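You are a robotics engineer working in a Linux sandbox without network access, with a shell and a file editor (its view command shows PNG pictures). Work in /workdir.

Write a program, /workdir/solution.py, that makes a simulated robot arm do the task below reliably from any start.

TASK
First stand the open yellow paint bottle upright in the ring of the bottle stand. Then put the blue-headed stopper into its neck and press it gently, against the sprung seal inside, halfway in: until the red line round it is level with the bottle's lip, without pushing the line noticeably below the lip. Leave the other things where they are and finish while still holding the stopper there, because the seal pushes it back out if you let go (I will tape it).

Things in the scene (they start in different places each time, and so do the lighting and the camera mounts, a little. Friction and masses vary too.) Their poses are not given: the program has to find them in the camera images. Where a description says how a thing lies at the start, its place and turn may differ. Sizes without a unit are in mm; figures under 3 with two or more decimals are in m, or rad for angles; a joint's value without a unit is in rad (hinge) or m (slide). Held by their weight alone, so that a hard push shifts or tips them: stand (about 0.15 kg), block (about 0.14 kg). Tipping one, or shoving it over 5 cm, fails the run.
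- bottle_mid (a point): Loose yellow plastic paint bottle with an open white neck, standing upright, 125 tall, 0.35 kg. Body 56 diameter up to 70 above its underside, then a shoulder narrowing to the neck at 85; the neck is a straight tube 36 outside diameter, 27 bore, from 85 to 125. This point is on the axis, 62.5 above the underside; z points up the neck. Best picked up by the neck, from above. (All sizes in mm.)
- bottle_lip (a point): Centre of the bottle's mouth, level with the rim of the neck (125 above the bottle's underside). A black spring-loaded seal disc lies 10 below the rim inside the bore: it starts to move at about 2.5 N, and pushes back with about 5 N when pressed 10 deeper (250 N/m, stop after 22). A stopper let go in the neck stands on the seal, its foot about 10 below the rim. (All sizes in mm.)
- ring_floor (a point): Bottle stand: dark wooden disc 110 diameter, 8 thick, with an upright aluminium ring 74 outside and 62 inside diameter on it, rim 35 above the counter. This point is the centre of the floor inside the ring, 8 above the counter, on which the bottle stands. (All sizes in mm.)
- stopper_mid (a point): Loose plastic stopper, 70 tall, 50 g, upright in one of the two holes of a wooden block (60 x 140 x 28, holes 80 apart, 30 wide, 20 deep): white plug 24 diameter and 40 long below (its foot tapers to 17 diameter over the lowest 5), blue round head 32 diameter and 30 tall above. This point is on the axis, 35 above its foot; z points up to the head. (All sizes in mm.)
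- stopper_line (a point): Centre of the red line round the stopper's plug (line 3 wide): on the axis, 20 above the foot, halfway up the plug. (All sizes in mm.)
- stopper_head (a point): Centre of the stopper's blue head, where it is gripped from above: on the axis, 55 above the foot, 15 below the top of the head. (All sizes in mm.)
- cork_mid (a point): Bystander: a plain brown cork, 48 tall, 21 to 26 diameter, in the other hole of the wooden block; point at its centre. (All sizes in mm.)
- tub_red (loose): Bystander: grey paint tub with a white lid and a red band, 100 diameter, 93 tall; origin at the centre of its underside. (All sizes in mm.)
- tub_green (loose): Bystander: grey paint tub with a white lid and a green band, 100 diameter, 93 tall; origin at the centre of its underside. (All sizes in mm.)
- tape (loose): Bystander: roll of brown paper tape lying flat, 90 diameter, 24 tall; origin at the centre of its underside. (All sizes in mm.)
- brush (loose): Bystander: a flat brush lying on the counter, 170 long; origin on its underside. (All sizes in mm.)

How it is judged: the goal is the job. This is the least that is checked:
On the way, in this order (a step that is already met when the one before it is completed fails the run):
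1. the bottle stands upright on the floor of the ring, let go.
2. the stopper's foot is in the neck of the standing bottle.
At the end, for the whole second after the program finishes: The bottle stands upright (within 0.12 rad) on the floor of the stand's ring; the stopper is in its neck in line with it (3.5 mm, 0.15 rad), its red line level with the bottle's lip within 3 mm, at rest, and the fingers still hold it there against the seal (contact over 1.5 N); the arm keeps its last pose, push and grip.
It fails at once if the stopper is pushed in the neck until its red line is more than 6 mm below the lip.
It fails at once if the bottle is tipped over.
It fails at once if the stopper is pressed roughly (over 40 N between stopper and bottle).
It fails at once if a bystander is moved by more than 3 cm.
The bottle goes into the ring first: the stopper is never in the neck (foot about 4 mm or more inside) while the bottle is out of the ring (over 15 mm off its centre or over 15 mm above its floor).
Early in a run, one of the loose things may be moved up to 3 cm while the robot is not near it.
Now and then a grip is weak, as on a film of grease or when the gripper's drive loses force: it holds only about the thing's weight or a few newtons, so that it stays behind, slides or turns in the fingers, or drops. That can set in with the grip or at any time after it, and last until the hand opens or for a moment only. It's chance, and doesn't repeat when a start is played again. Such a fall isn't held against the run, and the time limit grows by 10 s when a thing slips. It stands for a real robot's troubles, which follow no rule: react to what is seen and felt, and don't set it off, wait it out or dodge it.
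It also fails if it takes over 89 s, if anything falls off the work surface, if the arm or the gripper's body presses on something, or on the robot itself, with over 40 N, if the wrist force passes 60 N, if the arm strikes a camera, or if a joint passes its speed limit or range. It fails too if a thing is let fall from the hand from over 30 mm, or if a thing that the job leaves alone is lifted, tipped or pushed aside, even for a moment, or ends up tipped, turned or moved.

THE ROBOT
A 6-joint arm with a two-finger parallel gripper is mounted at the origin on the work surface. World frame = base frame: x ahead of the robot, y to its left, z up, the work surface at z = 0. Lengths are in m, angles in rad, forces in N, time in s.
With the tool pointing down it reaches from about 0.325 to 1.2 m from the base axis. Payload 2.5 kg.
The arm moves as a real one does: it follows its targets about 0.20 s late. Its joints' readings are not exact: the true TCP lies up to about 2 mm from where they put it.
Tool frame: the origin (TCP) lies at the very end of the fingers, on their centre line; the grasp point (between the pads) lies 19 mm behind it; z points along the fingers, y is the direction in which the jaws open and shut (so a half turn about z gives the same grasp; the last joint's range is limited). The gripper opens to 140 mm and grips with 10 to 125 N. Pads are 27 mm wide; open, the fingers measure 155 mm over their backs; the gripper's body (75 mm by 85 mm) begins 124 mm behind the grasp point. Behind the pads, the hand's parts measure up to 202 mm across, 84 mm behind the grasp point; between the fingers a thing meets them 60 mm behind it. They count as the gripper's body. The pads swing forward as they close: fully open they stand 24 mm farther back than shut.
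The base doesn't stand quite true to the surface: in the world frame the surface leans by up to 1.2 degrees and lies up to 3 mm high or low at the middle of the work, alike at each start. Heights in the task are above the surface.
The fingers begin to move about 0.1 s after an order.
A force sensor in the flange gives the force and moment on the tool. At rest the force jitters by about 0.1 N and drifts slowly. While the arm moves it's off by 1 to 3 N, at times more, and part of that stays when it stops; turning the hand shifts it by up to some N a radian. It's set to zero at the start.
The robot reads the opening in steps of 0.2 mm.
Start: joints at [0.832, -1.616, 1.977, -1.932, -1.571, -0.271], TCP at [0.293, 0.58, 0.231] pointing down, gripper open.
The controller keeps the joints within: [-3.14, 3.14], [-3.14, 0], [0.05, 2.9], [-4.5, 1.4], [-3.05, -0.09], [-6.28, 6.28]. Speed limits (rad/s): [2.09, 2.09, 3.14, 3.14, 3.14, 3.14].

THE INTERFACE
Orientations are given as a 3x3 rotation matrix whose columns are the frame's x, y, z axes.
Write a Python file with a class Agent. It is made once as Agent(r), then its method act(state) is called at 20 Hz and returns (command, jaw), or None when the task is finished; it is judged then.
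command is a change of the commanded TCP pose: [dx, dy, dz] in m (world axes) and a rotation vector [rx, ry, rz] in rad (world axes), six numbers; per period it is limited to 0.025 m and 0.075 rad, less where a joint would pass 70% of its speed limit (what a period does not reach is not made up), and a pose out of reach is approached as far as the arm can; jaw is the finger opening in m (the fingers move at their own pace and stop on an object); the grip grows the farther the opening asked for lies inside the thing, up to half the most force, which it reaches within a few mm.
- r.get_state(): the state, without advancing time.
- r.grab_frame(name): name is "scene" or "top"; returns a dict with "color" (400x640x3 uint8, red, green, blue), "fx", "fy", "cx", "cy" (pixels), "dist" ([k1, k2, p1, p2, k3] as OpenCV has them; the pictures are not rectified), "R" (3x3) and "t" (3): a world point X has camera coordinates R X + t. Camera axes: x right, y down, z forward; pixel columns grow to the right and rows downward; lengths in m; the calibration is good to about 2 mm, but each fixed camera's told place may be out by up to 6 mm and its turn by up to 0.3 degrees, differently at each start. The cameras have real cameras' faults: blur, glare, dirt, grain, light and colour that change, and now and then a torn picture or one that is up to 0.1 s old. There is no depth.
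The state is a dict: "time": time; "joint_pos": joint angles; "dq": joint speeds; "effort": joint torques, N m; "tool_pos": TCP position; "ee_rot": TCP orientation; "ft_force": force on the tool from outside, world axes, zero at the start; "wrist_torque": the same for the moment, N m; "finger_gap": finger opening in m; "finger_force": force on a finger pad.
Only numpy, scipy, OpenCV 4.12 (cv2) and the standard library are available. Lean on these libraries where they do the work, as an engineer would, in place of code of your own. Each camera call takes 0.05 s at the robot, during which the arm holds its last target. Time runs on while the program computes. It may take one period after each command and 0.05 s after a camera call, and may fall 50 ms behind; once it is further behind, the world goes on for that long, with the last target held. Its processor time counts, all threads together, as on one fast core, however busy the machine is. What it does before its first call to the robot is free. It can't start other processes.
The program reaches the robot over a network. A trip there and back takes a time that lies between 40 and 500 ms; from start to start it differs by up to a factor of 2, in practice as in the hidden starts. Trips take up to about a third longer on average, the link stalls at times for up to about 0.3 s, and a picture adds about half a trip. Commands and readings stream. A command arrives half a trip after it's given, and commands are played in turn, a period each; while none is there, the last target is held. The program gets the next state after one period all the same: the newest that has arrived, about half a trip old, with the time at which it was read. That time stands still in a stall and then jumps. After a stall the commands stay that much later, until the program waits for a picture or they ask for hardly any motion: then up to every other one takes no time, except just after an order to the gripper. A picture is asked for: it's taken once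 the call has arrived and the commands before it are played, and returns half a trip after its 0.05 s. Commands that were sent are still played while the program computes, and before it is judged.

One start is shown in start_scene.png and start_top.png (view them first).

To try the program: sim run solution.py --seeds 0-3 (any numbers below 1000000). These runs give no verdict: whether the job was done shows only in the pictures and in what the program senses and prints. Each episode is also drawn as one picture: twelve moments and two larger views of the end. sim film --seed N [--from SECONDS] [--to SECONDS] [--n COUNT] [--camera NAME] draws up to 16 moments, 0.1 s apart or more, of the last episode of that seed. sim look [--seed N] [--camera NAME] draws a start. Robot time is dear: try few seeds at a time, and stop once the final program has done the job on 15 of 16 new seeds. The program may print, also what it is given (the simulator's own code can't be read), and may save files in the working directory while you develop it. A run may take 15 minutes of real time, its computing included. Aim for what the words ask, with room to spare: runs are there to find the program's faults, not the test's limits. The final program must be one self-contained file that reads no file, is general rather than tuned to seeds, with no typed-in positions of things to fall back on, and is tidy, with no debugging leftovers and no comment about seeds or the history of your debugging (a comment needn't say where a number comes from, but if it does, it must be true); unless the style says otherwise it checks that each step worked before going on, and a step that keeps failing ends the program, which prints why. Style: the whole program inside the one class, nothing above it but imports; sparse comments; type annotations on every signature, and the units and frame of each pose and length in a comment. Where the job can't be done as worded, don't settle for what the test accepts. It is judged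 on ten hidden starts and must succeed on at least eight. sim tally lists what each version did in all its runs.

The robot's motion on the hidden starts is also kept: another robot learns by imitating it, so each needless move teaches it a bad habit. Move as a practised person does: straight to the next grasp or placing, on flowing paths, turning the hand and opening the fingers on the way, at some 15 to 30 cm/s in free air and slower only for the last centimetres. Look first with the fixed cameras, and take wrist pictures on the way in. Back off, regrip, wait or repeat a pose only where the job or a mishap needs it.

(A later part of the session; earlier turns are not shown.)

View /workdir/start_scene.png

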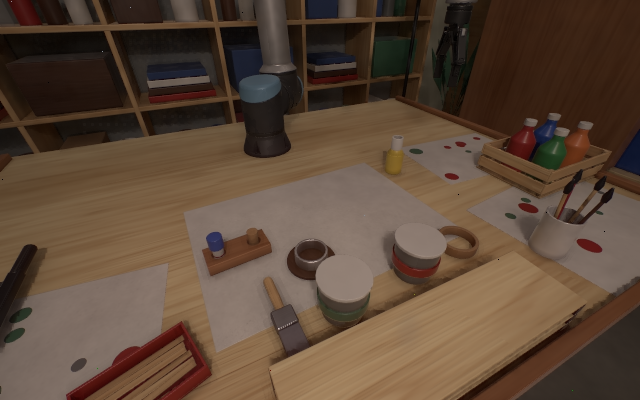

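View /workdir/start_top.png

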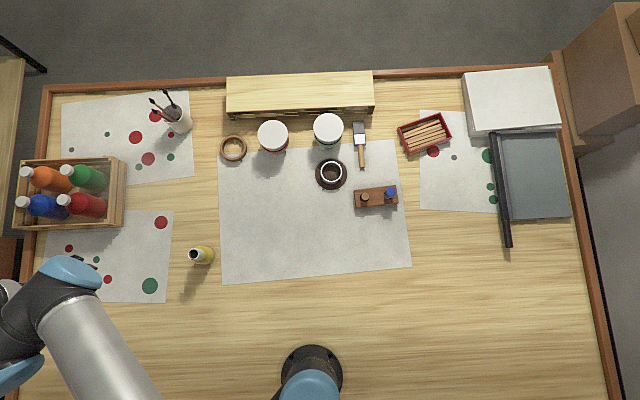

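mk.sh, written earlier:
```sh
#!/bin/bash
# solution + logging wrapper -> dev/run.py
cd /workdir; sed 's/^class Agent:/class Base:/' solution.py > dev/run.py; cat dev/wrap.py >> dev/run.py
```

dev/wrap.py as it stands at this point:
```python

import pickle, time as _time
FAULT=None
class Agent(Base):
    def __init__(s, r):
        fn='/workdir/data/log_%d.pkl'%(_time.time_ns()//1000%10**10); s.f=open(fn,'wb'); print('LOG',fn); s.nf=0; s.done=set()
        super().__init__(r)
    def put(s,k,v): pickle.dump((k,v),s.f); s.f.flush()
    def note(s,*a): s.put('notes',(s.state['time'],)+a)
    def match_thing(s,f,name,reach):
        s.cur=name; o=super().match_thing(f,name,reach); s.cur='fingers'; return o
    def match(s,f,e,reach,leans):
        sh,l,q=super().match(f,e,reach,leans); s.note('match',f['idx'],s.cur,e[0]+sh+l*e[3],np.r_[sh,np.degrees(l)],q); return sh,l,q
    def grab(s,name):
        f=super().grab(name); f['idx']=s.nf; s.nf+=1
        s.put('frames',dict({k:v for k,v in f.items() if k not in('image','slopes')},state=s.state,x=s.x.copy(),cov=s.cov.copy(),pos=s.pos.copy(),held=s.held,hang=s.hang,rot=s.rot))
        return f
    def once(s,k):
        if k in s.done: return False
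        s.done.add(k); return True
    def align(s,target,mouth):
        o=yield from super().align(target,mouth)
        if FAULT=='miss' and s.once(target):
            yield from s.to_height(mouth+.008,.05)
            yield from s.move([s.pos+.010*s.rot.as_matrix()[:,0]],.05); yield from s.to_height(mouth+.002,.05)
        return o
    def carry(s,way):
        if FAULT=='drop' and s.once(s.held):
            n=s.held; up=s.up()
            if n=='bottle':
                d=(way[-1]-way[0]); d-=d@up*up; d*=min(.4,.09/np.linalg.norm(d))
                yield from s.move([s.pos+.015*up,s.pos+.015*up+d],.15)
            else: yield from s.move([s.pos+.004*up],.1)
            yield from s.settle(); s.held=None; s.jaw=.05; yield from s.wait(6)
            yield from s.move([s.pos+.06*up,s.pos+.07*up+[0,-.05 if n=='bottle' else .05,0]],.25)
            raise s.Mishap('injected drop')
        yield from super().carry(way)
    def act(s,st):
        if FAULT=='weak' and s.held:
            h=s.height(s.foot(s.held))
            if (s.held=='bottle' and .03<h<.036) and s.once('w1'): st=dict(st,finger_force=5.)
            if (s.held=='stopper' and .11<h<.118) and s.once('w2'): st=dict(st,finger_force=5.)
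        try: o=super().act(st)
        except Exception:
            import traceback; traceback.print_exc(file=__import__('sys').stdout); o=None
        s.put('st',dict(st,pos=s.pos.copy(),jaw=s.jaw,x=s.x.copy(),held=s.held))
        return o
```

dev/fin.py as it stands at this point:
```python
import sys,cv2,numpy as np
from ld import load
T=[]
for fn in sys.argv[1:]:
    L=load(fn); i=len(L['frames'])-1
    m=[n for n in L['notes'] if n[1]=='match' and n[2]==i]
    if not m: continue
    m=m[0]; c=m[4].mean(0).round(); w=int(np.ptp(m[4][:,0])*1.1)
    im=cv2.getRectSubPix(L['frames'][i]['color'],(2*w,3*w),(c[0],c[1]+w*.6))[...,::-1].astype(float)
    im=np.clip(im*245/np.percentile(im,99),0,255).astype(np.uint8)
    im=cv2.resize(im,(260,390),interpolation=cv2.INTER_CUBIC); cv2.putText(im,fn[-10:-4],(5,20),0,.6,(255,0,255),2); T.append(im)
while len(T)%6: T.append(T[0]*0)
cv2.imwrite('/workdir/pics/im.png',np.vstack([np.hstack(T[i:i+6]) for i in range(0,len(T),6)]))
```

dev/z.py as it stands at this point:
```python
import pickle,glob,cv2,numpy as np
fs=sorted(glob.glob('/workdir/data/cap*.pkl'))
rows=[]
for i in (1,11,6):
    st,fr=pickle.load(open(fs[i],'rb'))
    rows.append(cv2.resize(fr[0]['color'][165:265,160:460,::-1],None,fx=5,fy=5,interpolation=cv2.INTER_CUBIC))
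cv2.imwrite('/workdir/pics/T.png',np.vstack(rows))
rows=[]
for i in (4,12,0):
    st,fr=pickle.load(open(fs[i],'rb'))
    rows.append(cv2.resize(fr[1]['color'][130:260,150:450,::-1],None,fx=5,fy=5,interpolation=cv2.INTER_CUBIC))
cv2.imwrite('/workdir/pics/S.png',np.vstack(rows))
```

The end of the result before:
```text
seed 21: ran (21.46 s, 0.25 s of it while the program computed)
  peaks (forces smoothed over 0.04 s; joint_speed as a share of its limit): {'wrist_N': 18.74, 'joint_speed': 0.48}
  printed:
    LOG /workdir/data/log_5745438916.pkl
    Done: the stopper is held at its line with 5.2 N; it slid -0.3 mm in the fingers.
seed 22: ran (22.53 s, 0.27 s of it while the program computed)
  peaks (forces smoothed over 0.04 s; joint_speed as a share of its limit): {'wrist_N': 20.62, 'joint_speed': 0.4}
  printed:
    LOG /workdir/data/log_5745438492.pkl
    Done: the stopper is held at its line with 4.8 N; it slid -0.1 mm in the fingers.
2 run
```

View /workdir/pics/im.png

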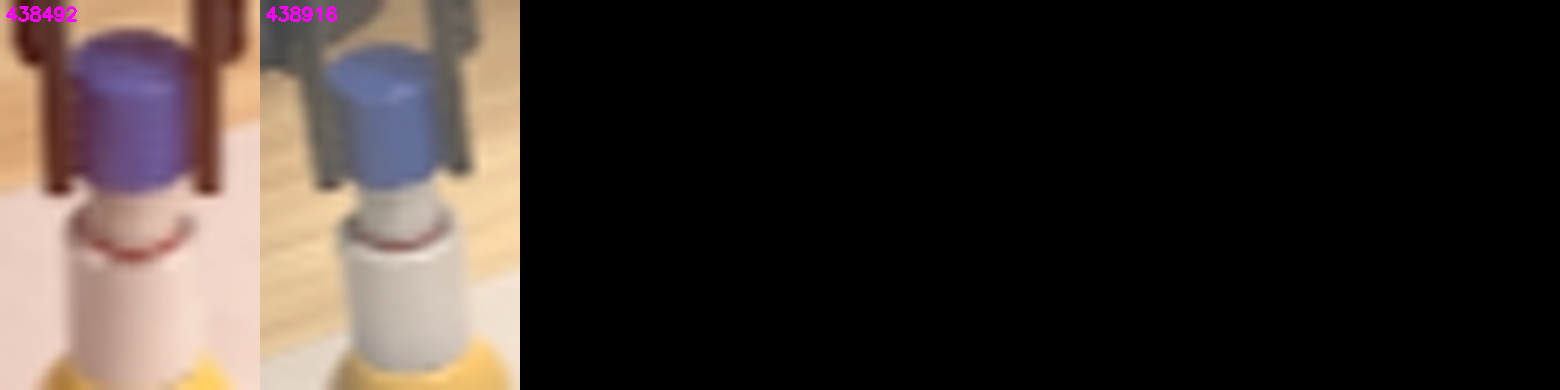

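```bash
cd /workdir; python3 - <<'E'
s=open('dev/wrap.py').read()
s=s.replace(".03<h<.036)",".03<h<.036 and np.linalg.norm((s.pos-s.at('stand'))[:2])<.02)").replace(".11<h<.118)",".11<h<.118 and np.linalg.norm((s.pos-s.at('stand'))[:2])<.02)")
s=s.replace("        try: o=","        if FAULT=='weak' and 'w2' in s.done and 'w3' not in s.done:\n            if s.held and s.height(s.foot('stopper'))>.127: s.done.add('up')\n            if 'up' in s.done and s.held and s.height(s.foot('stopper'))<.119: st=dict(st,finger_force=5.); s.done.add('fake')\n            if not s.held: s.done.add('w3')\n        try: o=")
s=s.replace("        f=super().grab(name);","        ff=s.state['finger_force']; f=super().grab(name);")
open('dev/wrap.py','w').write(s)
E
mv data/log_* old/; dev/mk.sh; sed "s/^FAULT=None/FAULT='weak'/" dev/run.py > dev/run_weak.py; sim run dev/run_weak.py --seeds 23 | grep -v drawn; python3 dev/show.py data/log_* st 6 40 5 | cut -c1-150
```

```text
seed 23: ran (30.67 s, 0.3 s of it while the program computed)
  peaks (forces smoothed over 0.04 s; joint_speed as a share of its limit): {'wrist_N': 17.96, 'joint_speed': 0.44}
  printed:
    LOG /workdir/data/log_5782909175.pkl
    Mishap at 20.9 s: the grip faltered, so the stopper may have slid.
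    Mishap at 24.8 s: the grip gave way (stopper slid -0.0 mm, pressed with 5.0 N).
    Done: the stopper is held at its line with 5.1 N; it slid -0.0 mm in the fingers.
1 run
6.06 [475.4  -3.6 147.7] err [ 7.3  14.53 14.13] F [-7.41  2.84 -2.84] M [-313.   79. -245.] jaw 26.0 33.5 61.4
6.31 [475.4  -3.6 147.6] err [0.46 1.62 3.04] F [-5.89  3.92 -4.13] M [-125.  -17. -246.] jaw 26.0 33.5 61.4
6.92 [467.3 -10.1 142.8] err [7.81 6.66 4.48] F [-5.98  3.33 -3.85] M [ -49.  -71. -233.] jaw 26.0 33.5 61.4
7.06 [461.9 -14.3 132. ] err [11.81  9.61 14.47] F [-5.09  4.2  -3.94] M [  11. -139. -238.] jaw 26.0 33.5 61.4
7.42 [461.8 -14.3 131.6] err [1.66 1.6  7.41] F [-5.57  4.18 -3.75] M [ -51.  -47. -246.] jaw 26.0 33.5 61.4
7.67 [461.8 -14.3 131.1] err [-0.12  0.32  1.86] F [-5.86  4.03 -3.47] M [ -86.  -24. -255.] jaw 26.0 33.5 61.4
7.92 [461.8 -14.3 129.4] err [-0.24  0.11  1.9 ] F [-6.32  3.53 -1.18] M [-137.  -34.  261.] jaw 26.0 32.8 50.8
8.17 [461.8 -14.3 127.7] err [-0.3   0.12  1.91] F [-6.24  3.94 -3.38] M [ -79.  -46. -259.] jaw 26.0 32.4 65.6
8.42 [461.8 -14.3 126.2] err [-0.29  0.12  1.91] F [-6.19  3.58 -3.68] M [ -65.  -45. -244.] jaw 26.0 32.4 65.6
8.67 [461.7 -14.2 124.6] err [-0.29  0.12  1.91] F [-5.87  4.53 -3.38] M [ -78.  -49. -257.] jaw 26.0 32.4 65.6
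8.92 [461.7 -14.2 123. ] err [-0.29  0.12  1.91] F [-5.81  4.02 -3.69] M [ -64.  -52. -253.] jaw 26.0 32.4 65.6
9.17 [461.7 -14.2 121.5] err [-0.29  0.12  1.91] F [-6.29  4.35 -4.1 ] M [ -59.  -61. -259.] jaw 26.0 32.4 65.6
9.42 [461.7 -14.2 119.9] err [-0.29  0.12  1.91] F [-6.26  3.61 -3.85] M [ -67.  -51. -253.] jaw 26.0 32.4 65.6
9.67 [461.7 -14.2 118.4] err [-0.29  0.12  1.91] F [-6.5   3.99 -3.74] M [ -70.  -58. -254.] jaw 26.0 32.4 65.6
9.92 [461.6 -14.2 116.8] err [-0.29  0.12  1.91] F [-6.91  3.51 -3.61] M [ -81.  -46. -260.] jaw 26.0 32.4 65.6
10.17 [461.6 -14.2 115.3] err [-0.29  0.12  1.91] F [-5.66  4.15 -3.89] M [ -72.  -47. -240.] jaw 26.0 32.4 65.6
10.42 [461.6 -14.1 113.7] err [-0.29  0.12  1.91] F [-5.62  4.1  -4.03] M [ -63.  -56. -240.] jaw 26.0 32.4 65.6
10.67 [461.6 -14.1 112.1] err [-0.3   0.13  1.91] F [-6.22  3.98 -3.3 ] M [ -72.  -52. -247.] jaw 26.0 32.4 65.6
10.92 [461.5 -14.1 110.6] err [-0.29  0.12  1.91] F [-6.33  3.56 -3.88] M [ -63.  -48. -241.] jaw 26.0 32.4 65.6
11.17 [461.5 -14.1 109. ] err [-0.29  0.12  1.91] F [-5.84  3.39 -3.7 ] M [ -66.  -56. -244.] jaw 26.0 32.4 65.6
11.42 [461.5 -14.1 107.5] err [-0.29  0.12  1.91] F [-6.14  4.03 -3.44] M [ -78.  -48. -258.] jaw 26.0 32.4 65.6
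11.67 [461.5 -14.1 105.9] err [-0.29  0.12  1.91] F [-5.84  3.62 -3.43] M [ -72.  -43. -243.] jaw 26.0 32.4 65.6
11.91 [461.5 -14.1 104.4] err [-0.3   0.12  1.91] F [-5.82  3.68 -3.22] M [ -87.  -37. -246.] jaw 26.0 32.4 65.6
12.17 [461.4 -14.  102.8] err [-0.3   0.12  1.91] F [-6.35  4.32 -3.63] M [ -75.  -44. -249.] jaw 26.0 32.4 65.6
12.42 [461.4 -14.  103.7] err [ 0.06 -0.02 -0.06] F [-7.56  5.21  8.41] M [ 405.  888. -256.] jaw 100.0 32.4 66.8
12.66 [461.5 -14.1 105.2] err [ 0.31 -0.11 -1.72] F [-6.54  3.81 -0.97] M [  -8.  104. -240.] jaw 100.0 36.4 0.0
13.13 [461.9 -14.6 135.1] err [ -0.52   0.55 -30.43] F [-6.47  4.38 -0.48] M [ -43.  -51. -260.] jaw 100.0 100.0 0.0
13.38 [461.5 -67.  149.4] err [  0.18  52.17 -25.06] F [-7.5   5.12 -1.17] M [ 117.  -50. -272.] jaw 100.0 100.0 0.0
13.63 [ 460.5 -133.1  135.8] err [ 2.08 84.18 11.81] F [-5.59  3.82  0.02] M [  50.  -43. -269.] jaw 100.0 100.0 0.0
13.88 [ 459.6 -198.   119.7] err [ 2.33 87.   20.16] F [-6.07  2.3   0.93] M [ -42.  -43. -277.] jaw 100.0 100.0 0.0
14.13 [ 458.7 -218.1   76.9] err [ 2.33 42.21 48.54] F [-7.63  3.48  1.25] M [-158.  -43. -285.] jaw 100.0 100.0 0.0
14.38 [ 458.4 -217.8   51.6] err [ 1.21  5.34 39.23] F [-7.27  1.48 -0.22] M [-194.  -38. -276.] jaw 100.0 100.0 0.0
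14.63 [ 458.3 -217.8   48.3] err [ 0.24  0.37 11.42] F [-8.47  3.36  0.01] M [ -76.  -37. -285.] jaw 100.0 100.0 0.0
14.88 [ 458.7 -217.9   47.1] err [-0.35  0.18  2.4 ] F [-7.52  2.72  0.59] M [ -49.  -43. -275.] jaw 90.0 100.0 0.0
15.32 [ 458.7 -217.9   46.8] err [-0.22  0.09  1.  ] F [-7.1   3.15  0.36] M [ -50.  -35. -266.] jaw 40.0 89.8 0.0
15.57 [ 458.7 -217.9   46.8] err [-0.04  0.02  0.1 ] F [-7.39  3.45  0.45] M [ -62.  -43. -280.] jaw 27.5 39.8 0.0
15.82 [ 458.8 -218.    51.3] err [ 0.16 -0.15 -4.23] F [-8.66  4.42  7.59] M [ 553.  352. -289.] jaw 22.5 29.3 60.9
16.07 [ 459.3 -218.3   88.8] err [ -0.67   0.47 -39.55] F [-7.82  2.76 -2.14] M [ -19.  -52. -270.] jaw 22.5 29.3 61.1
16.32 [ 460.6 -187.2  143.4] err [ -1.47 -30.79 -67.9 ] F [-8.18  2.92 -2.92] M [ -71.  -54. -289.] jaw 22.5 29.3 61.1
16.57 [ 462.  -127.8  175.3] err [ -1.06 -71.88 -48.9 ] F [-8.22  1.15 -0.17] M [-189.  -56. -282.] jaw 22.5 29.3 61.1
16.82 [463.4 -67.9 201.5] err [ -0.87 -79.36 -37.51] F [-5.17  3.18 -0.93] M [ -52.  -47. -268.] jaw 22.5 29.3 61.1
17.07 [464.3 -23.4 205.4] err [ -0.18 -64.84 -12.27] F [-5.99  3.08 -0.02] M [  -4.  -43. -250.] jaw 22.5 29.3 61.1
17.32 [464.2 -14.8 190.5] err [  0.45 -23.45  13.56] F [-6.54  4.24 -0.14] M [ 113.  -54. -244.] jaw 22.5 29.3 61.1
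17.57 [464.2 -14.8 189.4] err [ 0.09 -2.73  5.47] F [-5.66  3.54 -0.26] M [  -4.  -41. -255.] jaw 22.5 29.3 61.1
18.01 [463.9 -14.8 184.9] err [ 0.25 -0.06  4.52] F [-6.83  3.44  0.15] M [ -61.  -29. -269.] jaw 22.5 29.3 61.1
18.26 [463.6 -14.7 175.6] err [ 0.53 -0.17 11.39] F [-6.63  3.68 -0.22] M [ -52.  -50. -267.] jaw 22.5 29.3 61.1
18.51 [463.6 -14.7 175.6] err [-0.04  0.02  2.04] F [-6.83  3.76 -0.39] M [ -55.  -43. -266.] jaw 22.5 29.3 61.1
18.76 [463.6 -14.7 173.8] err [-0.02 -0.    1.9 ] F [-6.21  3.8  -0.14] M [ -61.  -37. -241.] jaw 22.5 29.3 61.1
19.01 [463.5 -14.7 172.3] err [-0.02 -0.    1.9 ] F [-6.27  4.16 -0.41] M [ -57.  -38. -261.] jaw 22.5 29.3 61.1
19.25 [463.5 -14.6 170.9] err [-0.02 -0.    1.9 ] F [-5.83  3.8   0.05] M [ -64.  -36. -247.] jaw 22.5 29.3 61.1
19.51 [463.5 -14.6 169.4] err [-0.02 -0.    1.9 ] F [-6.26  3.77  0.09] M [ -67.  -29. -245.] jaw 22.5 29.3 61.1
19.76 [463.5 -14.6 167.9] err [-0.02 -0.    1.9 ] F [-5.69  3.49 -0.46] M [ -54.  -36. -236.] jaw 22.5 29.3 61.1
20.01 [463.5 -14.6 166.4] err [-0.02  0.    1.9 ] F [-5.67  3.59 -0.27] M [ -62.  -41. -247.] jaw 22.5 29.3 61.1
20.26 [463.4 -14.6 163.7] err [ 0.   -0.02  3.16] F [-6.84  3.92 -0.97] M [ -41.  -56. -264.] jaw 22.5 29.3 61.1
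20.51 [463.4 -14.5 160.9] err [ 0.01 -0.02  3.58] F [-6.9   3.66  0.87] M [ -78.  -26. -260.] jaw 22.5 29.3 61.1
20.75 [463.4 -14.5 158.3] err [ 0.13 -0.07  3.8 ] F [-7.5   4.11  2.9 ] M [  37.  240. -276.] jaw 22.5 29.3 61.1
21.20 [463.2 -14.6 167.8] err [ 0.26 -0.02 -7.43] F [-7.35  4.27  3.26] M [  83.  316. -260.] jaw 22.5 29.3 61.2
21.44 [463.2 -14.6 169.6] err [ 0.14 -0.01 -5.11] F [-5.93  3.41 -0.58] M [ -46.  -41. -234.] jaw 22.5 29.3 61.1
21.70 [463.2 -14.5 167.4] err [ 0.04 -0.03  1.61] F [-6.    3.67 -0.52] M [ -41.  -41. -236.] jaw 22.5 29.3 61.1
21.95 [463.1 -14.5 166. ] err [-0.   -0.01  2.08] F [-5.9   3.62 -0.72] M [ -46.  -39. -249.] jaw 22.5 29.3 61.1
22.20 [463.1 -14.5 163.3] err [ 0.01 -0.02  3.31] F [-6.95  3.96 -0.31] M [ -52.  -41. -262.] jaw 22.5 29.3 61.1
22.45 [463.1 -14.5 160.5] err [ 0.01 -0.02  3.6 ] F [-6.54  3.98 -0.6 ] M [ -57.  -44. -269.] jaw 22.5 29.3 61.1
22.70 [463.  -14.5 157.8] err [ 0.13 -0.07  3.8 ] F [-7.6   4.45  2.68] M [  65.  240. -267.] jaw 22.5 29.3 5.0
22.95 [463.  -14.4 155.1] err [ 0.17 -0.08  3.8 ] F [-7.15  4.82  2.91] M [ 111.  268. -269.] jaw 22.5 29.3 5.0
23.20 [463.  -14.4 153.6] err [ 0.19 -0.08  2.57] F [-6.58  3.92  3.84] M [ 140.  313. -262.] jaw 22.5 29.3 5.0
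23.45 [463.  -14.4 153.6] err [ 0.18 -0.06  0.6 ] F [-7.04  4.74  4.22] M [ 182.  317. -266.] jaw 22.5 29.3 5.0
23.89 [463.  -14.4 153.6] err [ 0.19 -0.07  0.26] F [-7.18  4.54  4.43] M [ 174.  346. -248.] jaw 22.5 29.3 5.0
24.14 [463.1 -14.5 161.1] err [ 0.05  0.02 -7.06] F [-6.98  4.63  4.24] M [ 181.  294. -258.] jaw 22.5 29.3 61.2
24.39 [463.1 -14.5 164.6] err [ 0.03  0.01 -5.56] F [-6.94  4.64  1.81] M [ 160.  292. -257.] jaw 22.5 29.3 61.2
24.64 [463.1 -14.5 164.6] err [ 0.05 -0.02 -0.75] F [-6.17  3.36 -0.95] M [ -39.  -48. -250.] jaw 60.0 29.3 61.1
24.89 [463.1 -14.5 164.6] err [-0.    0.   -0.08] F [-6.17  3.66 -0.03] M [ -41.  -43. -251.] jaw 60.0 53.6 0.0
25.14 [463.1 -14.5 164.6] err [ 0.    0.   -0.01] F [-6.27  3.61 -0.09] M [ -47.  -45. -255.] jaw 60.0 60.1 0.0
25.57 [463.6 -14.2 164.1] err [-0.48 -0.3   0.45] F [-6.19  3.82 -0.06] M [ -47.  -41. -251.] jaw 60.0 60.1 0.0
26.01 [463.6 -14.2 164.6] err [-0.05 -0.03 -0.36] F [-6.38  3.76  0.22] M [ -67.  -39. -253.] jaw 32.5 57.6 0.0
26.26 [463.6 -14.2 164.6] err [-0.   -0.   -0.05] F [-6.67  3.77  1.31] M [-158.   52. -261.] jaw 22.5 31.7 3.2
26.69 [463.2 -14.5 170.6] err [ 0.4   0.23 -5.67] F [-6.91  3.28  1.06] M [ -31.   28. -265.] jaw 22.5 29.1 61.5
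26.94 [463.2 -14.5 169.5] err [ 0.1   0.04 -0.17] F [-6.38  4.28 -0.99] M [ -29.  -57. -284.] jaw 22.5 29.1 61.5
27.19 [463.2 -14.5 168. ] err [ 0.03 -0.01  1.9 ] F [-6.93  4.35 -0.67] M [ -41.  -53. -281.] jaw 22.5 29.1 61.5
27.44 [463.1 -14.4 165.5] err [-0.01 -0.01  2.83] F [-6.31  3.86 -0.94] M [ -45.  -57. -263.] jaw 22.5 29.1 61.5
27.69 [463.1 -14.4 162.8] err [ 0.01 -0.02  3.54] F [-6.7   4.26 -0.06] M [ -54.  -52. -279.] jaw 22.5 29.1 61.5
27.94 [463.1 -14.4 160. ] err [ 0.12 -0.07  3.77] F [-7.11  4.31  2.23] M [  71.  220. -266.] jaw 22.5 29.1 61.6
28.19 [463.  -14.4 157.3] err [ 0.15 -0.07  3.8 ] F [-7.13  4.25  2.5 ] M [ 106.  267. -259.] jaw 22.5 29.1 61.7
28.43 [463.  -14.3 154.9] err [ 0.18 -0.08  3.58] F [-6.86  3.94  3.31] M [ 148.  299. -246.] jaw 22.5 29.1 61.7
28.69 [463.  -14.3 154.9] err [ 0.17 -0.06  1.01] F [-7.14  3.75  3.92] M [ 179.  314. -257.] jaw 22.5 29.1 61.7
29.13 [463.  -14.3 154.9] err [ 0.19 -0.07  0.27] F [-7.72  4.21  4.23] M [ 211.  356. -251.] jaw 22.5 29.1 61.8
```

```bash
cd /workdir; sim run solution.py --seeds 100-107 | grep -v 'printed:'
```

```text
seed 100: ran (28.07 s, 0.28 s of it while the program computed)
  peaks (forces smoothed over 0.04 s; joint_speed as a share of its limit): {'wrist_N': 18.16, 'joint_speed': 0.44}
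    Mishap at 5.7 s: the bottle slipped out of the fingers.
    Done: the stopper is held at its line with 4.6 N; it slid 0.1 mm in the fingers.
seed 101: ran (21.66 s, 0.28 s of it while the program computed)
  peaks (forces smoothed over 0.04 s; joint_speed as a share of its limit): {'wrist_N': 18.28, 'joint_speed': 0.44}
    Done: the stopper is held at its line with 4.3 N; it slid -0.2 mm in the fingers.
seed 102: ran (20.27 s, 0.27 s of it while the program computed)
  peaks (forces smoothed over 0.04 s; joint_speed as a share of its limit): {'wrist_N': 13.55, 'joint_speed': 0.52}
    Done: the stopper is held at its line with 5.4 N; it slid 0.1 mm in the fingers.
seed 103: ran (24.61 s, 0.28 s of it while the program computed)
  peaks (forces smoothed over 0.04 s; joint_speed as a share of its limit): {'wrist_N': 25.12, 'joint_speed': 0.38}
    Done: the stopper is held at its line with 4.7 N; it slid -0.6 mm in the fingers.
seed 104: ran (21.07 s, 0.25 s of it while the program computed)
  peaks (forces smoothed over 0.04 s; joint_speed as a share of its limit): {'wrist_N': 14.98, 'joint_speed': 0.41}
    Done: the stopper is held at its line with 4.5 N; it slid -0.5 mm in the fingers.
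seed 105: ran (21.09 s, 0.25 s of it while the program computed)
  peaks (forces smoothed over 0.04 s; joint_speed as a share of its limit): {'wrist_N': 14.89, 'joint_speed': 0.42}
    Done: the stopper is held at its line with 4.6 N; it slid 0.1 mm in the fingers.
seed 106: ran (23.04 s, 0.33 s of it while the program computed)
  peaks (forces smoothed over 0.04 s; joint_speed as a share of its limit): {'wrist_N': 8.37, 'joint_speed': 0.51}
    Done: the stopper is held at its line with 4.1 N; it slid -0.1 mm in the fingers.
seed 107: ran (24.34 s, 0.25 s of it while the program computed)
  peaks (forces smoothed over 0.04 s; joint_speed as a share of its limit): {'wrist_N': 13.31, 'joint_speed': 0.34}
    Done: the stopper is held at its line with 4.7 N; it slid -0.2 mm in the fingers.
seed 100 drawn, picture: /workdir/pics/film_51_100.png
seed 101 drawn, picture: /workdir/pics/film_51_101.png
seed 102 drawn, picture: /workdir/pics/film_51_102.png
seed 103 drawn, picture: /workdir/pics/film_51_103.png
seed 104 drawn, picture: /workdir/pics/film_51_104.png
seed 105 drawn, picture: /workdir/pics/film_51_105.png
seed 106 drawn, picture: /workdir/pics/film_51_106.png
seed 107 drawn, picture: /workdir/pics/film_51_107.png
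8 run
```

```bash
cd /workdir; sim run solution.py --seeds 108-115 | grep -v 'printed:' | grep -v drawn; python3 - <<'E'
import cv2,glob,numpy as np
T=[];U=[]
for s in range(100,116):
    im=cv2.imread(sorted(glob.glob(f'/workdir/pics/film_*_{s}.png'))[-1]); e=im[675:,600:]
    f=e.astype(float); b=f[...,0]-(f[...,1]+f[...,2])/2; b=cv2.GaussianBlur(b,(0,0),3)-cv2.GaussianBlur(b,(0,0),7)
    y=(f[...,1]*.6+f[...,2]*.4-f[...,0]); y=cv2.GaussianBlur(y,(0,0),5)-cv2.GaussianBlur(y,(0,0),12)
    sc=np.maximum(b,0)*np.maximum(np.roll(y,-42,0),0); sc[:120]=0; sc[:,:200]=0; sc[:,460:]=0; sc[330:]=0
    r,c=np.unravel_index(sc.argmax(),sc.shape)
    t=e[r-22:r+78,c-32:c+33].astype(float); t=np.clip(t*245/np.percentile(t,99),0,255).astype(np.uint8)
    t=cv2.resize(t,None,fx=3.7,fy=3.7,interpolation=cv2.INTER_CUBIC); cv2.putText(t,str(s),(4,18),0,.6,(255,0,255),2); T.append(t)
    U.append(np.hstack([im[:225,:300],cv2.resize(e,(300,225),interpolation=cv2.INTER_AREA)]))
cv2.imwrite('/workdir/pics/im.png',np.vstack([np.hstack(T[:8]),np.hstack(T[8:])]))
U+=[U[0]*0]*2
cv2.imwrite('/workdir/pics/S.png',np.vstack([np.hstack(U[i:i+3]) for i in range(0,18,3)]))
E
```

View /workdir/pics/im.png

View /workdir/pics/S.png

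```text
seed 108: ran (19.83 s, 0.28 s of it while the program computed)
  peaks (forces smoothed over 0.04 s; joint_speed as a share of its limit): {'wrist_N': 15.1, 'joint_speed': 0.53}
    Done: the stopper is held at its line with 5.5 N; it slid -0.6 mm in the fingers.
seed 109: ran (32.8 s, 0.28 s of it while the program computed)
  peaks (forces smoothed over 0.04 s; joint_speed as a share of its limit): {'wrist_N': 16.85, 'joint_speed': 0.52}
    Mishap at 25.8 s: the grip gave way (stopper slid 7.4 mm, pressed with 3.5 N).
    Done: the stopper is held at its line with 5.4 N; it slid -0.3 mm in the fingers.
seed 110: ran (26.37 s, 0.28 s of it while the program computed)
  peaks (forces smoothed over 0.04 s; joint_speed as a share of its limit): {'wrist_N': 15.51, 'joint_speed': 0.42}
    Mishap at 4.9 s: the bottle slipped out of the fingers.
    Done: the stopper is held at its line with 4.8 N; it slid -0.4 mm in the fingers.
seed 111: ran (22.84 s, 0.35 s of it while the program computed)
  peaks (forces smoothed over 0.04 s; joint_speed as a share of its limit): {'wrist_N': 16.47, 'joint_speed': 0.43}
    Done: the stopper is held at its line with 4.7 N; it slid -0.3 mm in the fingers.
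seed 112: ran (24.76 s, 0.26 s of it while the program computed)
  peaks (forces smoothed over 0.04 s; joint_speed as a share of its limit): {'wrist_N': 13.88, 'joint_speed': 0.51}
    Done: the stopper is held at its line with 5.2 N; it slid -0.1 mm in the fingers.
seed 113: ran (23.52 s, 0.26 s of it while the program computed)
  peaks (forces smoothed over 0.04 s; joint_speed as a share of its limit): {'wrist_N': 13.39, 'joint_speed': 0.33}
    Done: the stopper is held at its line with 4.7 N; it slid -0.3 mm in the fingers.
seed 114: ran (30.17 s, 0.3 s of it while the program computed)
  peaks (forces smoothed over 0.04 s; joint_speed as a share of its limit): {'wrist_N': 15.81, 'joint_speed': 0.52}
    Mishap at 4.7 s: the bottle slipped out of the fingers.
    Mishap at 24.2 s: the grip gave way (stopper slid 5.9 mm, pressed with 3.1 N).
    Done: the stopper is held at its line with 4.9 N; it slid -0.2 mm in the fingers.
seed 115: ran (23.88 s, 0.28 s of it while the program computed)
  peaks (forces smoothed over 0.04 s; joint_speed as a share of its limit): {'wrist_N': 9.82, 'joint_speed': 0.33}
    Done: the stopper is held at its line with 5.0 N; it slid -0.4 mm in the fingers.
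8 run
```

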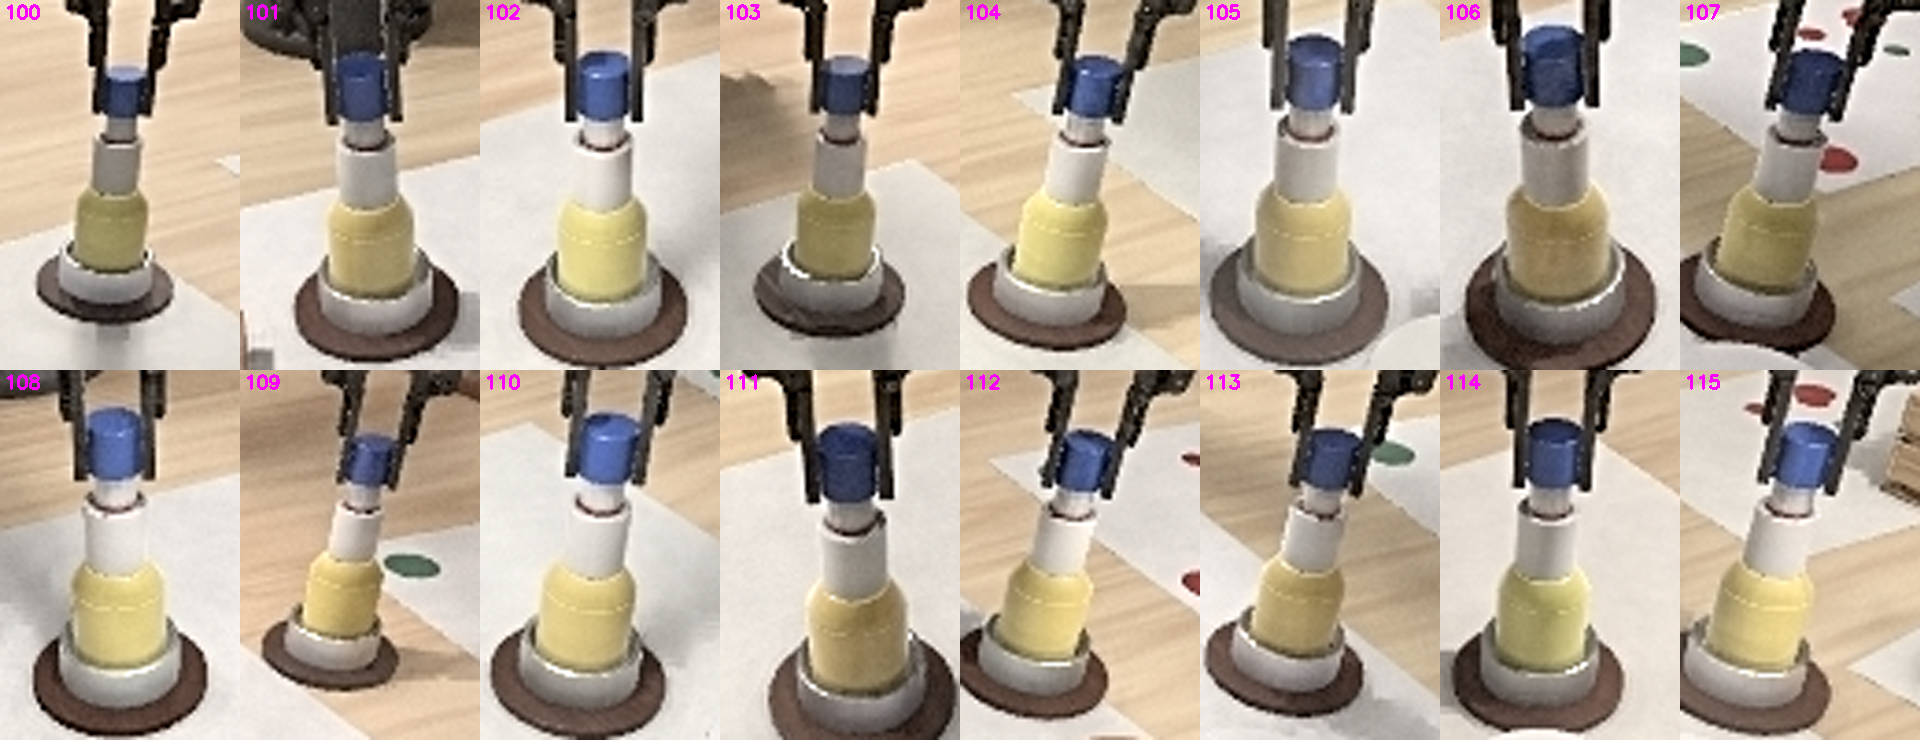

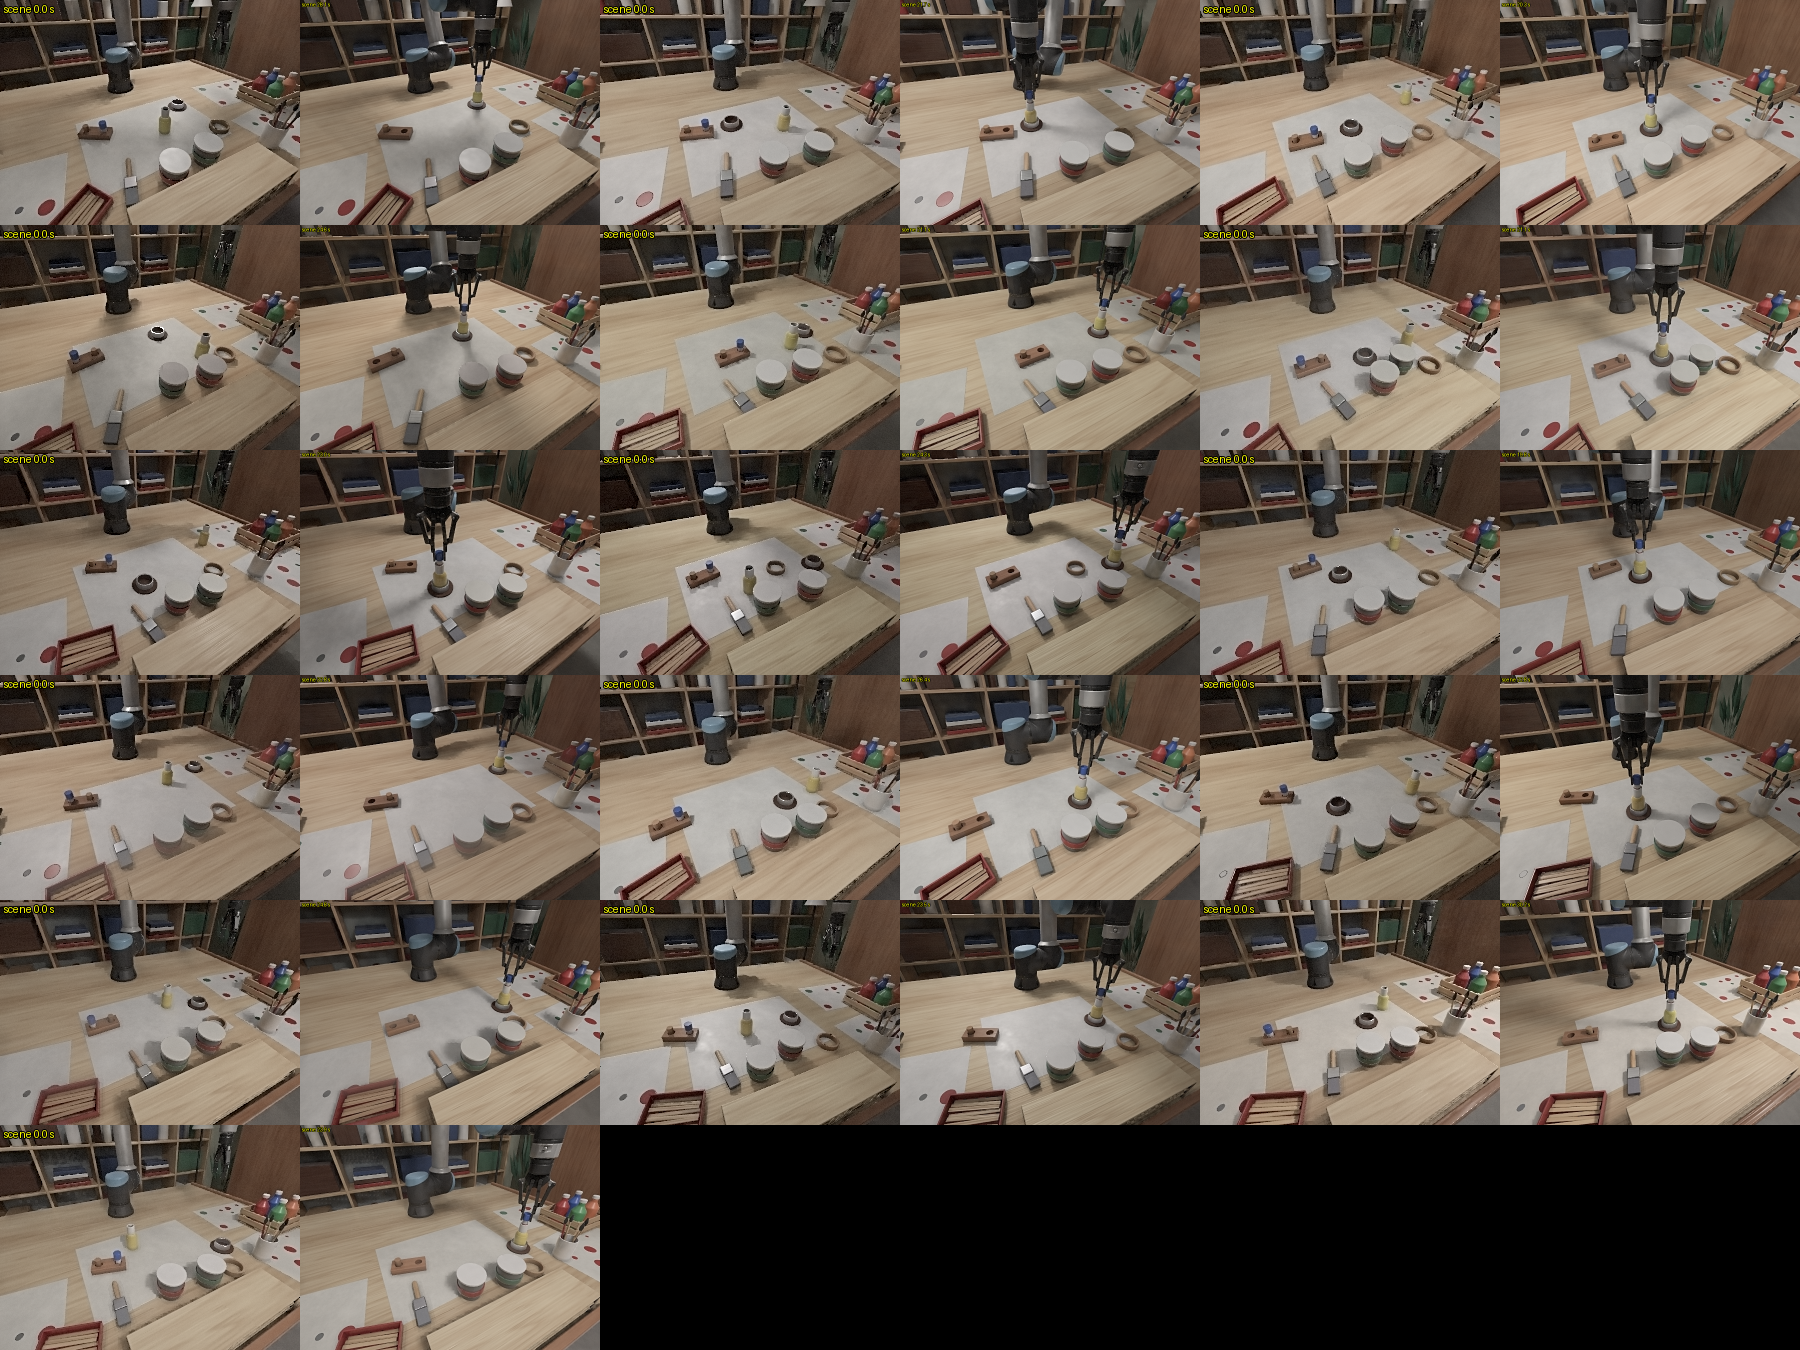

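```bash
cd /workdir; a=$(sim film --seed 100 --from 5.0 --to 6.1 --n 8 --camera scene | awk '{print $2}'); b=$(sim film --seed 110 --from 4.2 --to 5.3 --n 8 --camera scene| awk '{print $2}'); c=$(sim film --seed 114 --from 4.0 --to 5.1 --n 8 --camera scene| awk '{print $2}'); python3 - $a $b $c <<'E'
import sys,cv2,numpy as np,ast
R=[]
for f,x in zip(sys.argv[1:],(165,212,185)):
    im=cv2.imread(f); R.append(np.hstack([cv2.resize(im[225*(k//4)+35:225*(k//4)+145,300*(k%4)+x-35:300*(k%4)+x+35],None,fx=3,fy=3,interpolation=cv2.INTER_CUBIC) for k in range(8)]))
cv2.imwrite('pics/im.png',np.vstack(R))
t=ast.parse(open('solution.py').read())
print([type(n).__name__ for n in t.body],[n.name for n in ast.walk(t) if isinstance(n,ast.FunctionDef) and (n.returns is None or any(a.annotation is None for a in n.args.args[1:]))])
E
grep -n -i 'seed\|note(\|open(' solution.py; sim tally | tail -30
```

View /workdir/pics/im.png

```text
['ImportFrom', 'ImportFrom', 'Import', 'Import', 'ImportFrom', 'ImportFrom', 'ClassDef'] []
version 1, dev/cap.py: 4 runs, on seeds 0-3; peak wrist force 0 N, highest fall 0 mm, largest shift of a thing to be left alone 0 mm
version 2, dev/cap.py: 12 runs, on seeds 4-15; peak wrist force 0 N, highest fall 0 mm, largest shift of a thing to be left alone 0 mm
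version 3, dev/run.py: 2 runs, on seeds 0-1; peak wrist force 71 N, highest fall 12 mm, largest shift of a thing to be left alone 2 mm
version 4, dev/run.py: 4 runs, on seeds 0-3; peak wrist force 27 N, highest fall 0 mm, largest shift of a thing to be left alone 0 mm
version 5, dev/run.py: 6 runs, on seeds 3-8; peak wrist force 19 N, highest fall 0 mm, largest shift of a thing to be left alone 0 mm
version 6, dev/run.py: 8 runs, on seeds 9-16; peak wrist force 20 N, highest fall 0 mm, largest shift of a thing to be left alone 0 mm
version 7, dev/run_miss.py: 2 runs, on seeds 17-18; peak wrist force 21 N, highest fall 0 mm, largest shift of a thing to be left alone 0 mm
version 8, dev/run_drop.py: 2 runs, on seeds 19-20; peak wrist force 15 N, highest fall 8 mm, largest shift of a thing to be left alone 0 mm
version 9, dev/run_weak.py: 2 runs, on seeds 21-22; peak wrist force 21 N, highest fall 0 mm, largest shift of a thing to be left alone 0 mm
version 10, dev/run_weak.py: 1 runs, on seeds 23; peak wrist force 18 N, highest fall 0 mm, largest shift of a thing to be left alone 0 mm
version 11, solution.py as it stands: 16 runs, on seeds 100-115; peak wrist force 25 N, highest fall 0 mm, largest shift of a thing to be left alone 0 mm
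```

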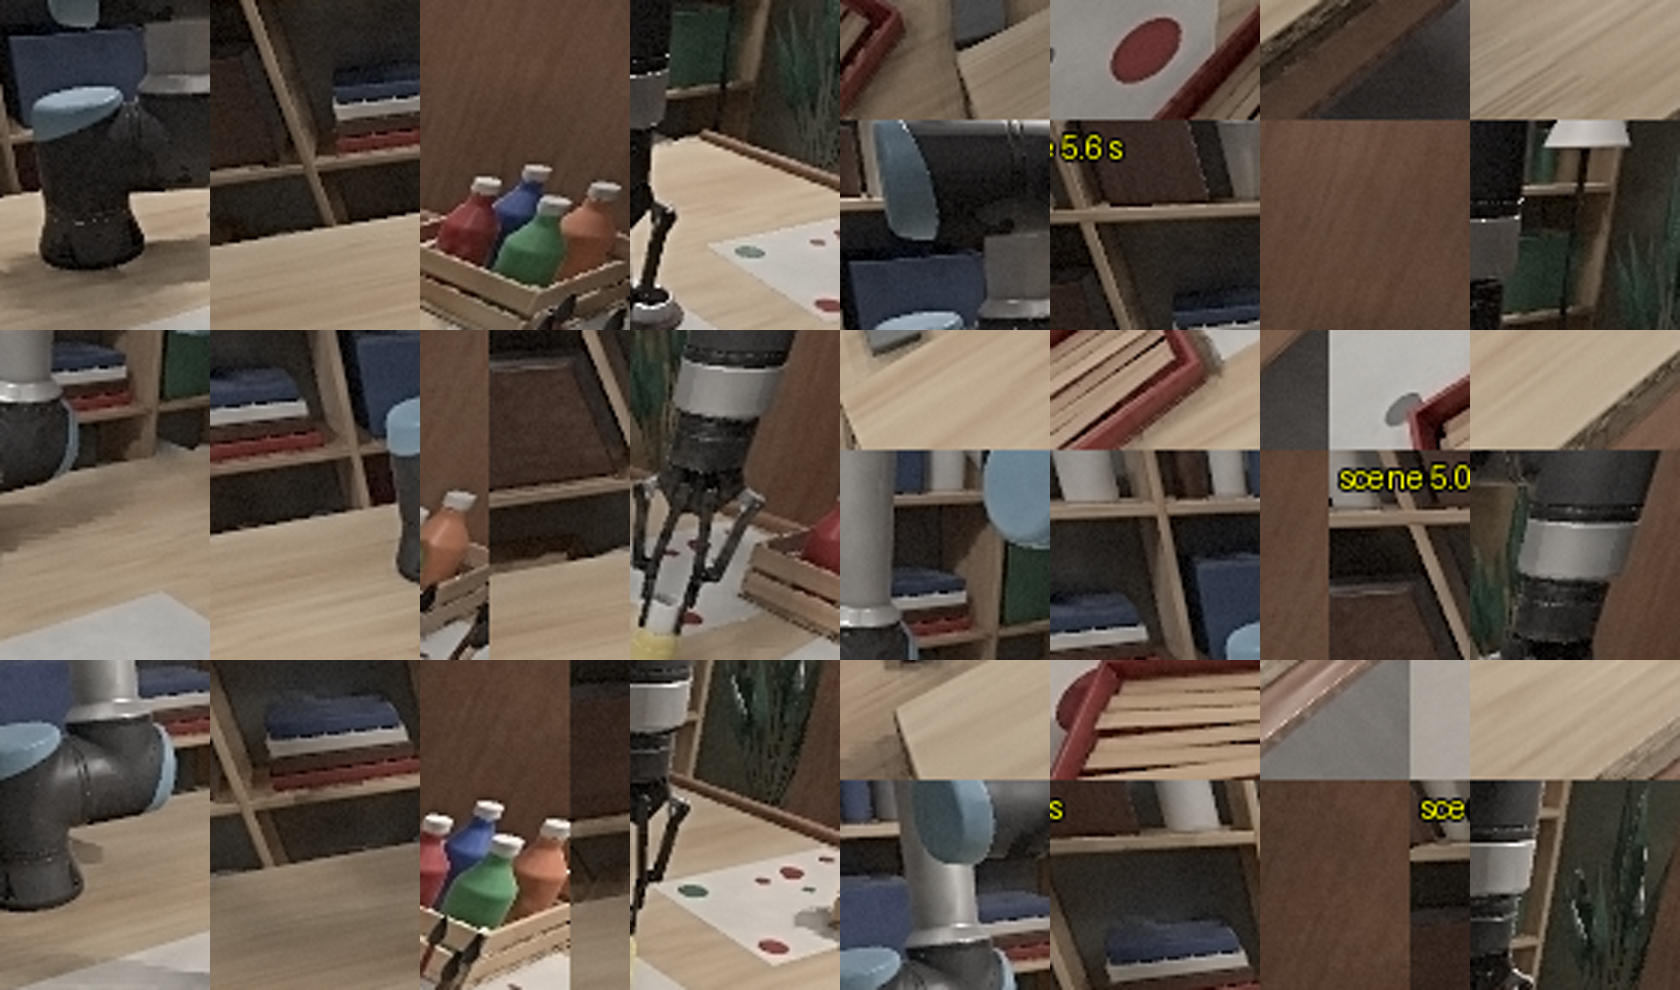

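```bash
cd /workdir; python3 - <<'E'
import cv2,glob,numpy as np
R=[]
for s in (100,110,114):
    im=cv2.imread(sorted(glob.glob(f'pics/part_*_{s}.png'))[-1]); w=im.shape[1]//3; h=w*3//4
    R.append(np.hstack([im[h*(k//3)+40:h*(k//3)+200,w*(k%3)+190:w*(k%3)+320] for k in range(8)]))
cv2.imwrite('pics/im.png',cv2.resize(np.vstack(R),None,fx=1.7,fy=1.7,interpolation=cv2.INTER_CUBIC))
E
```

View /workdir/pics/im.png

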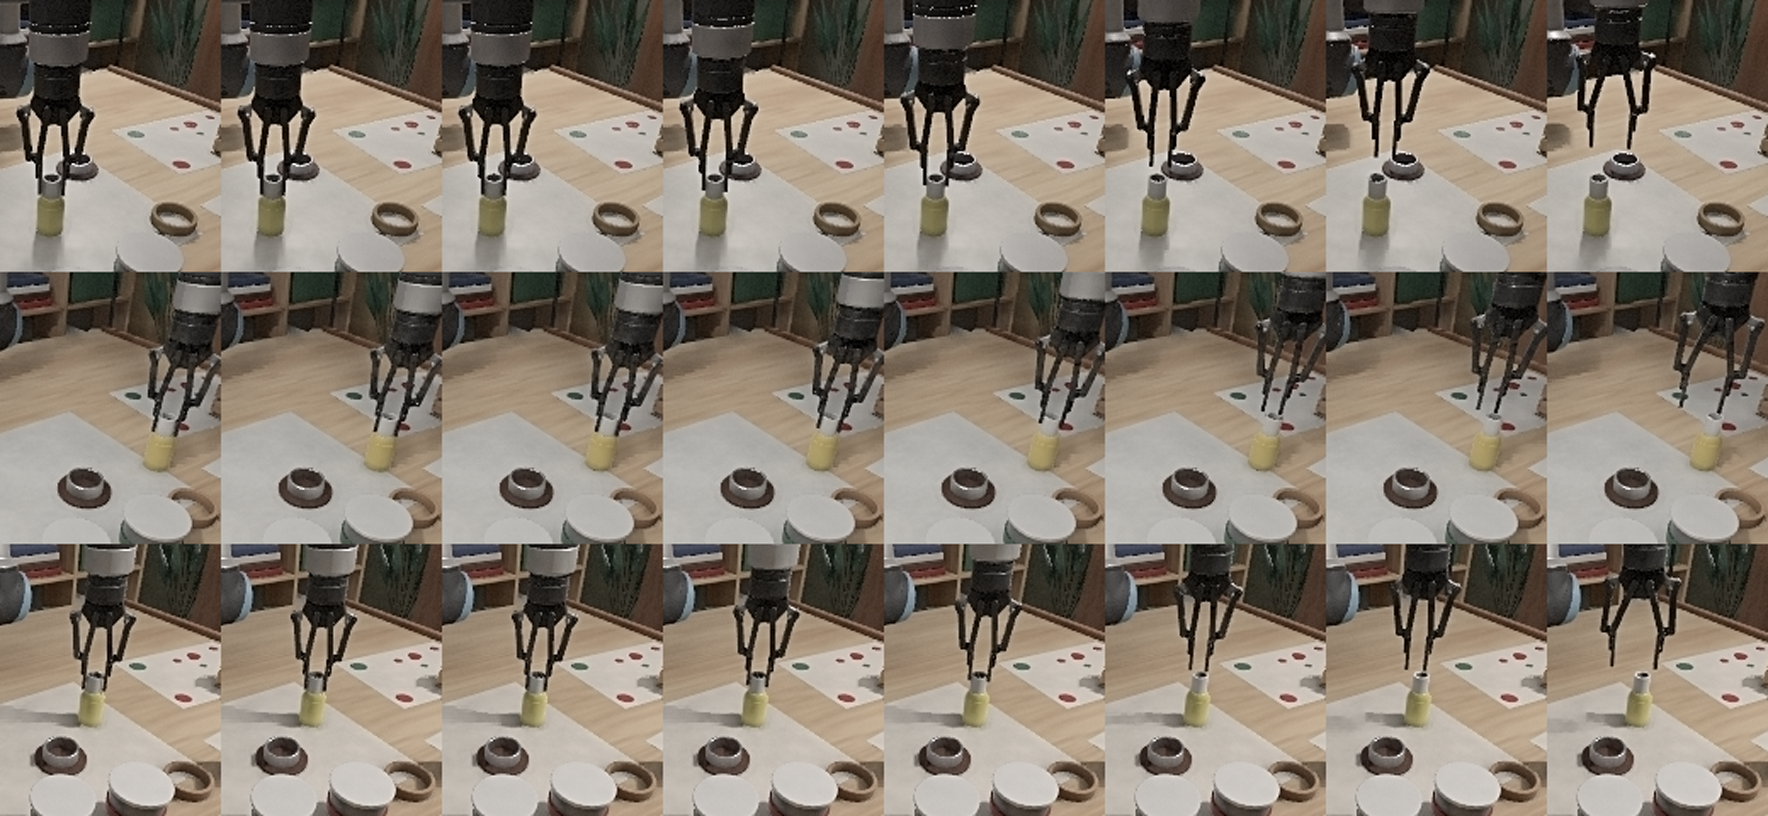

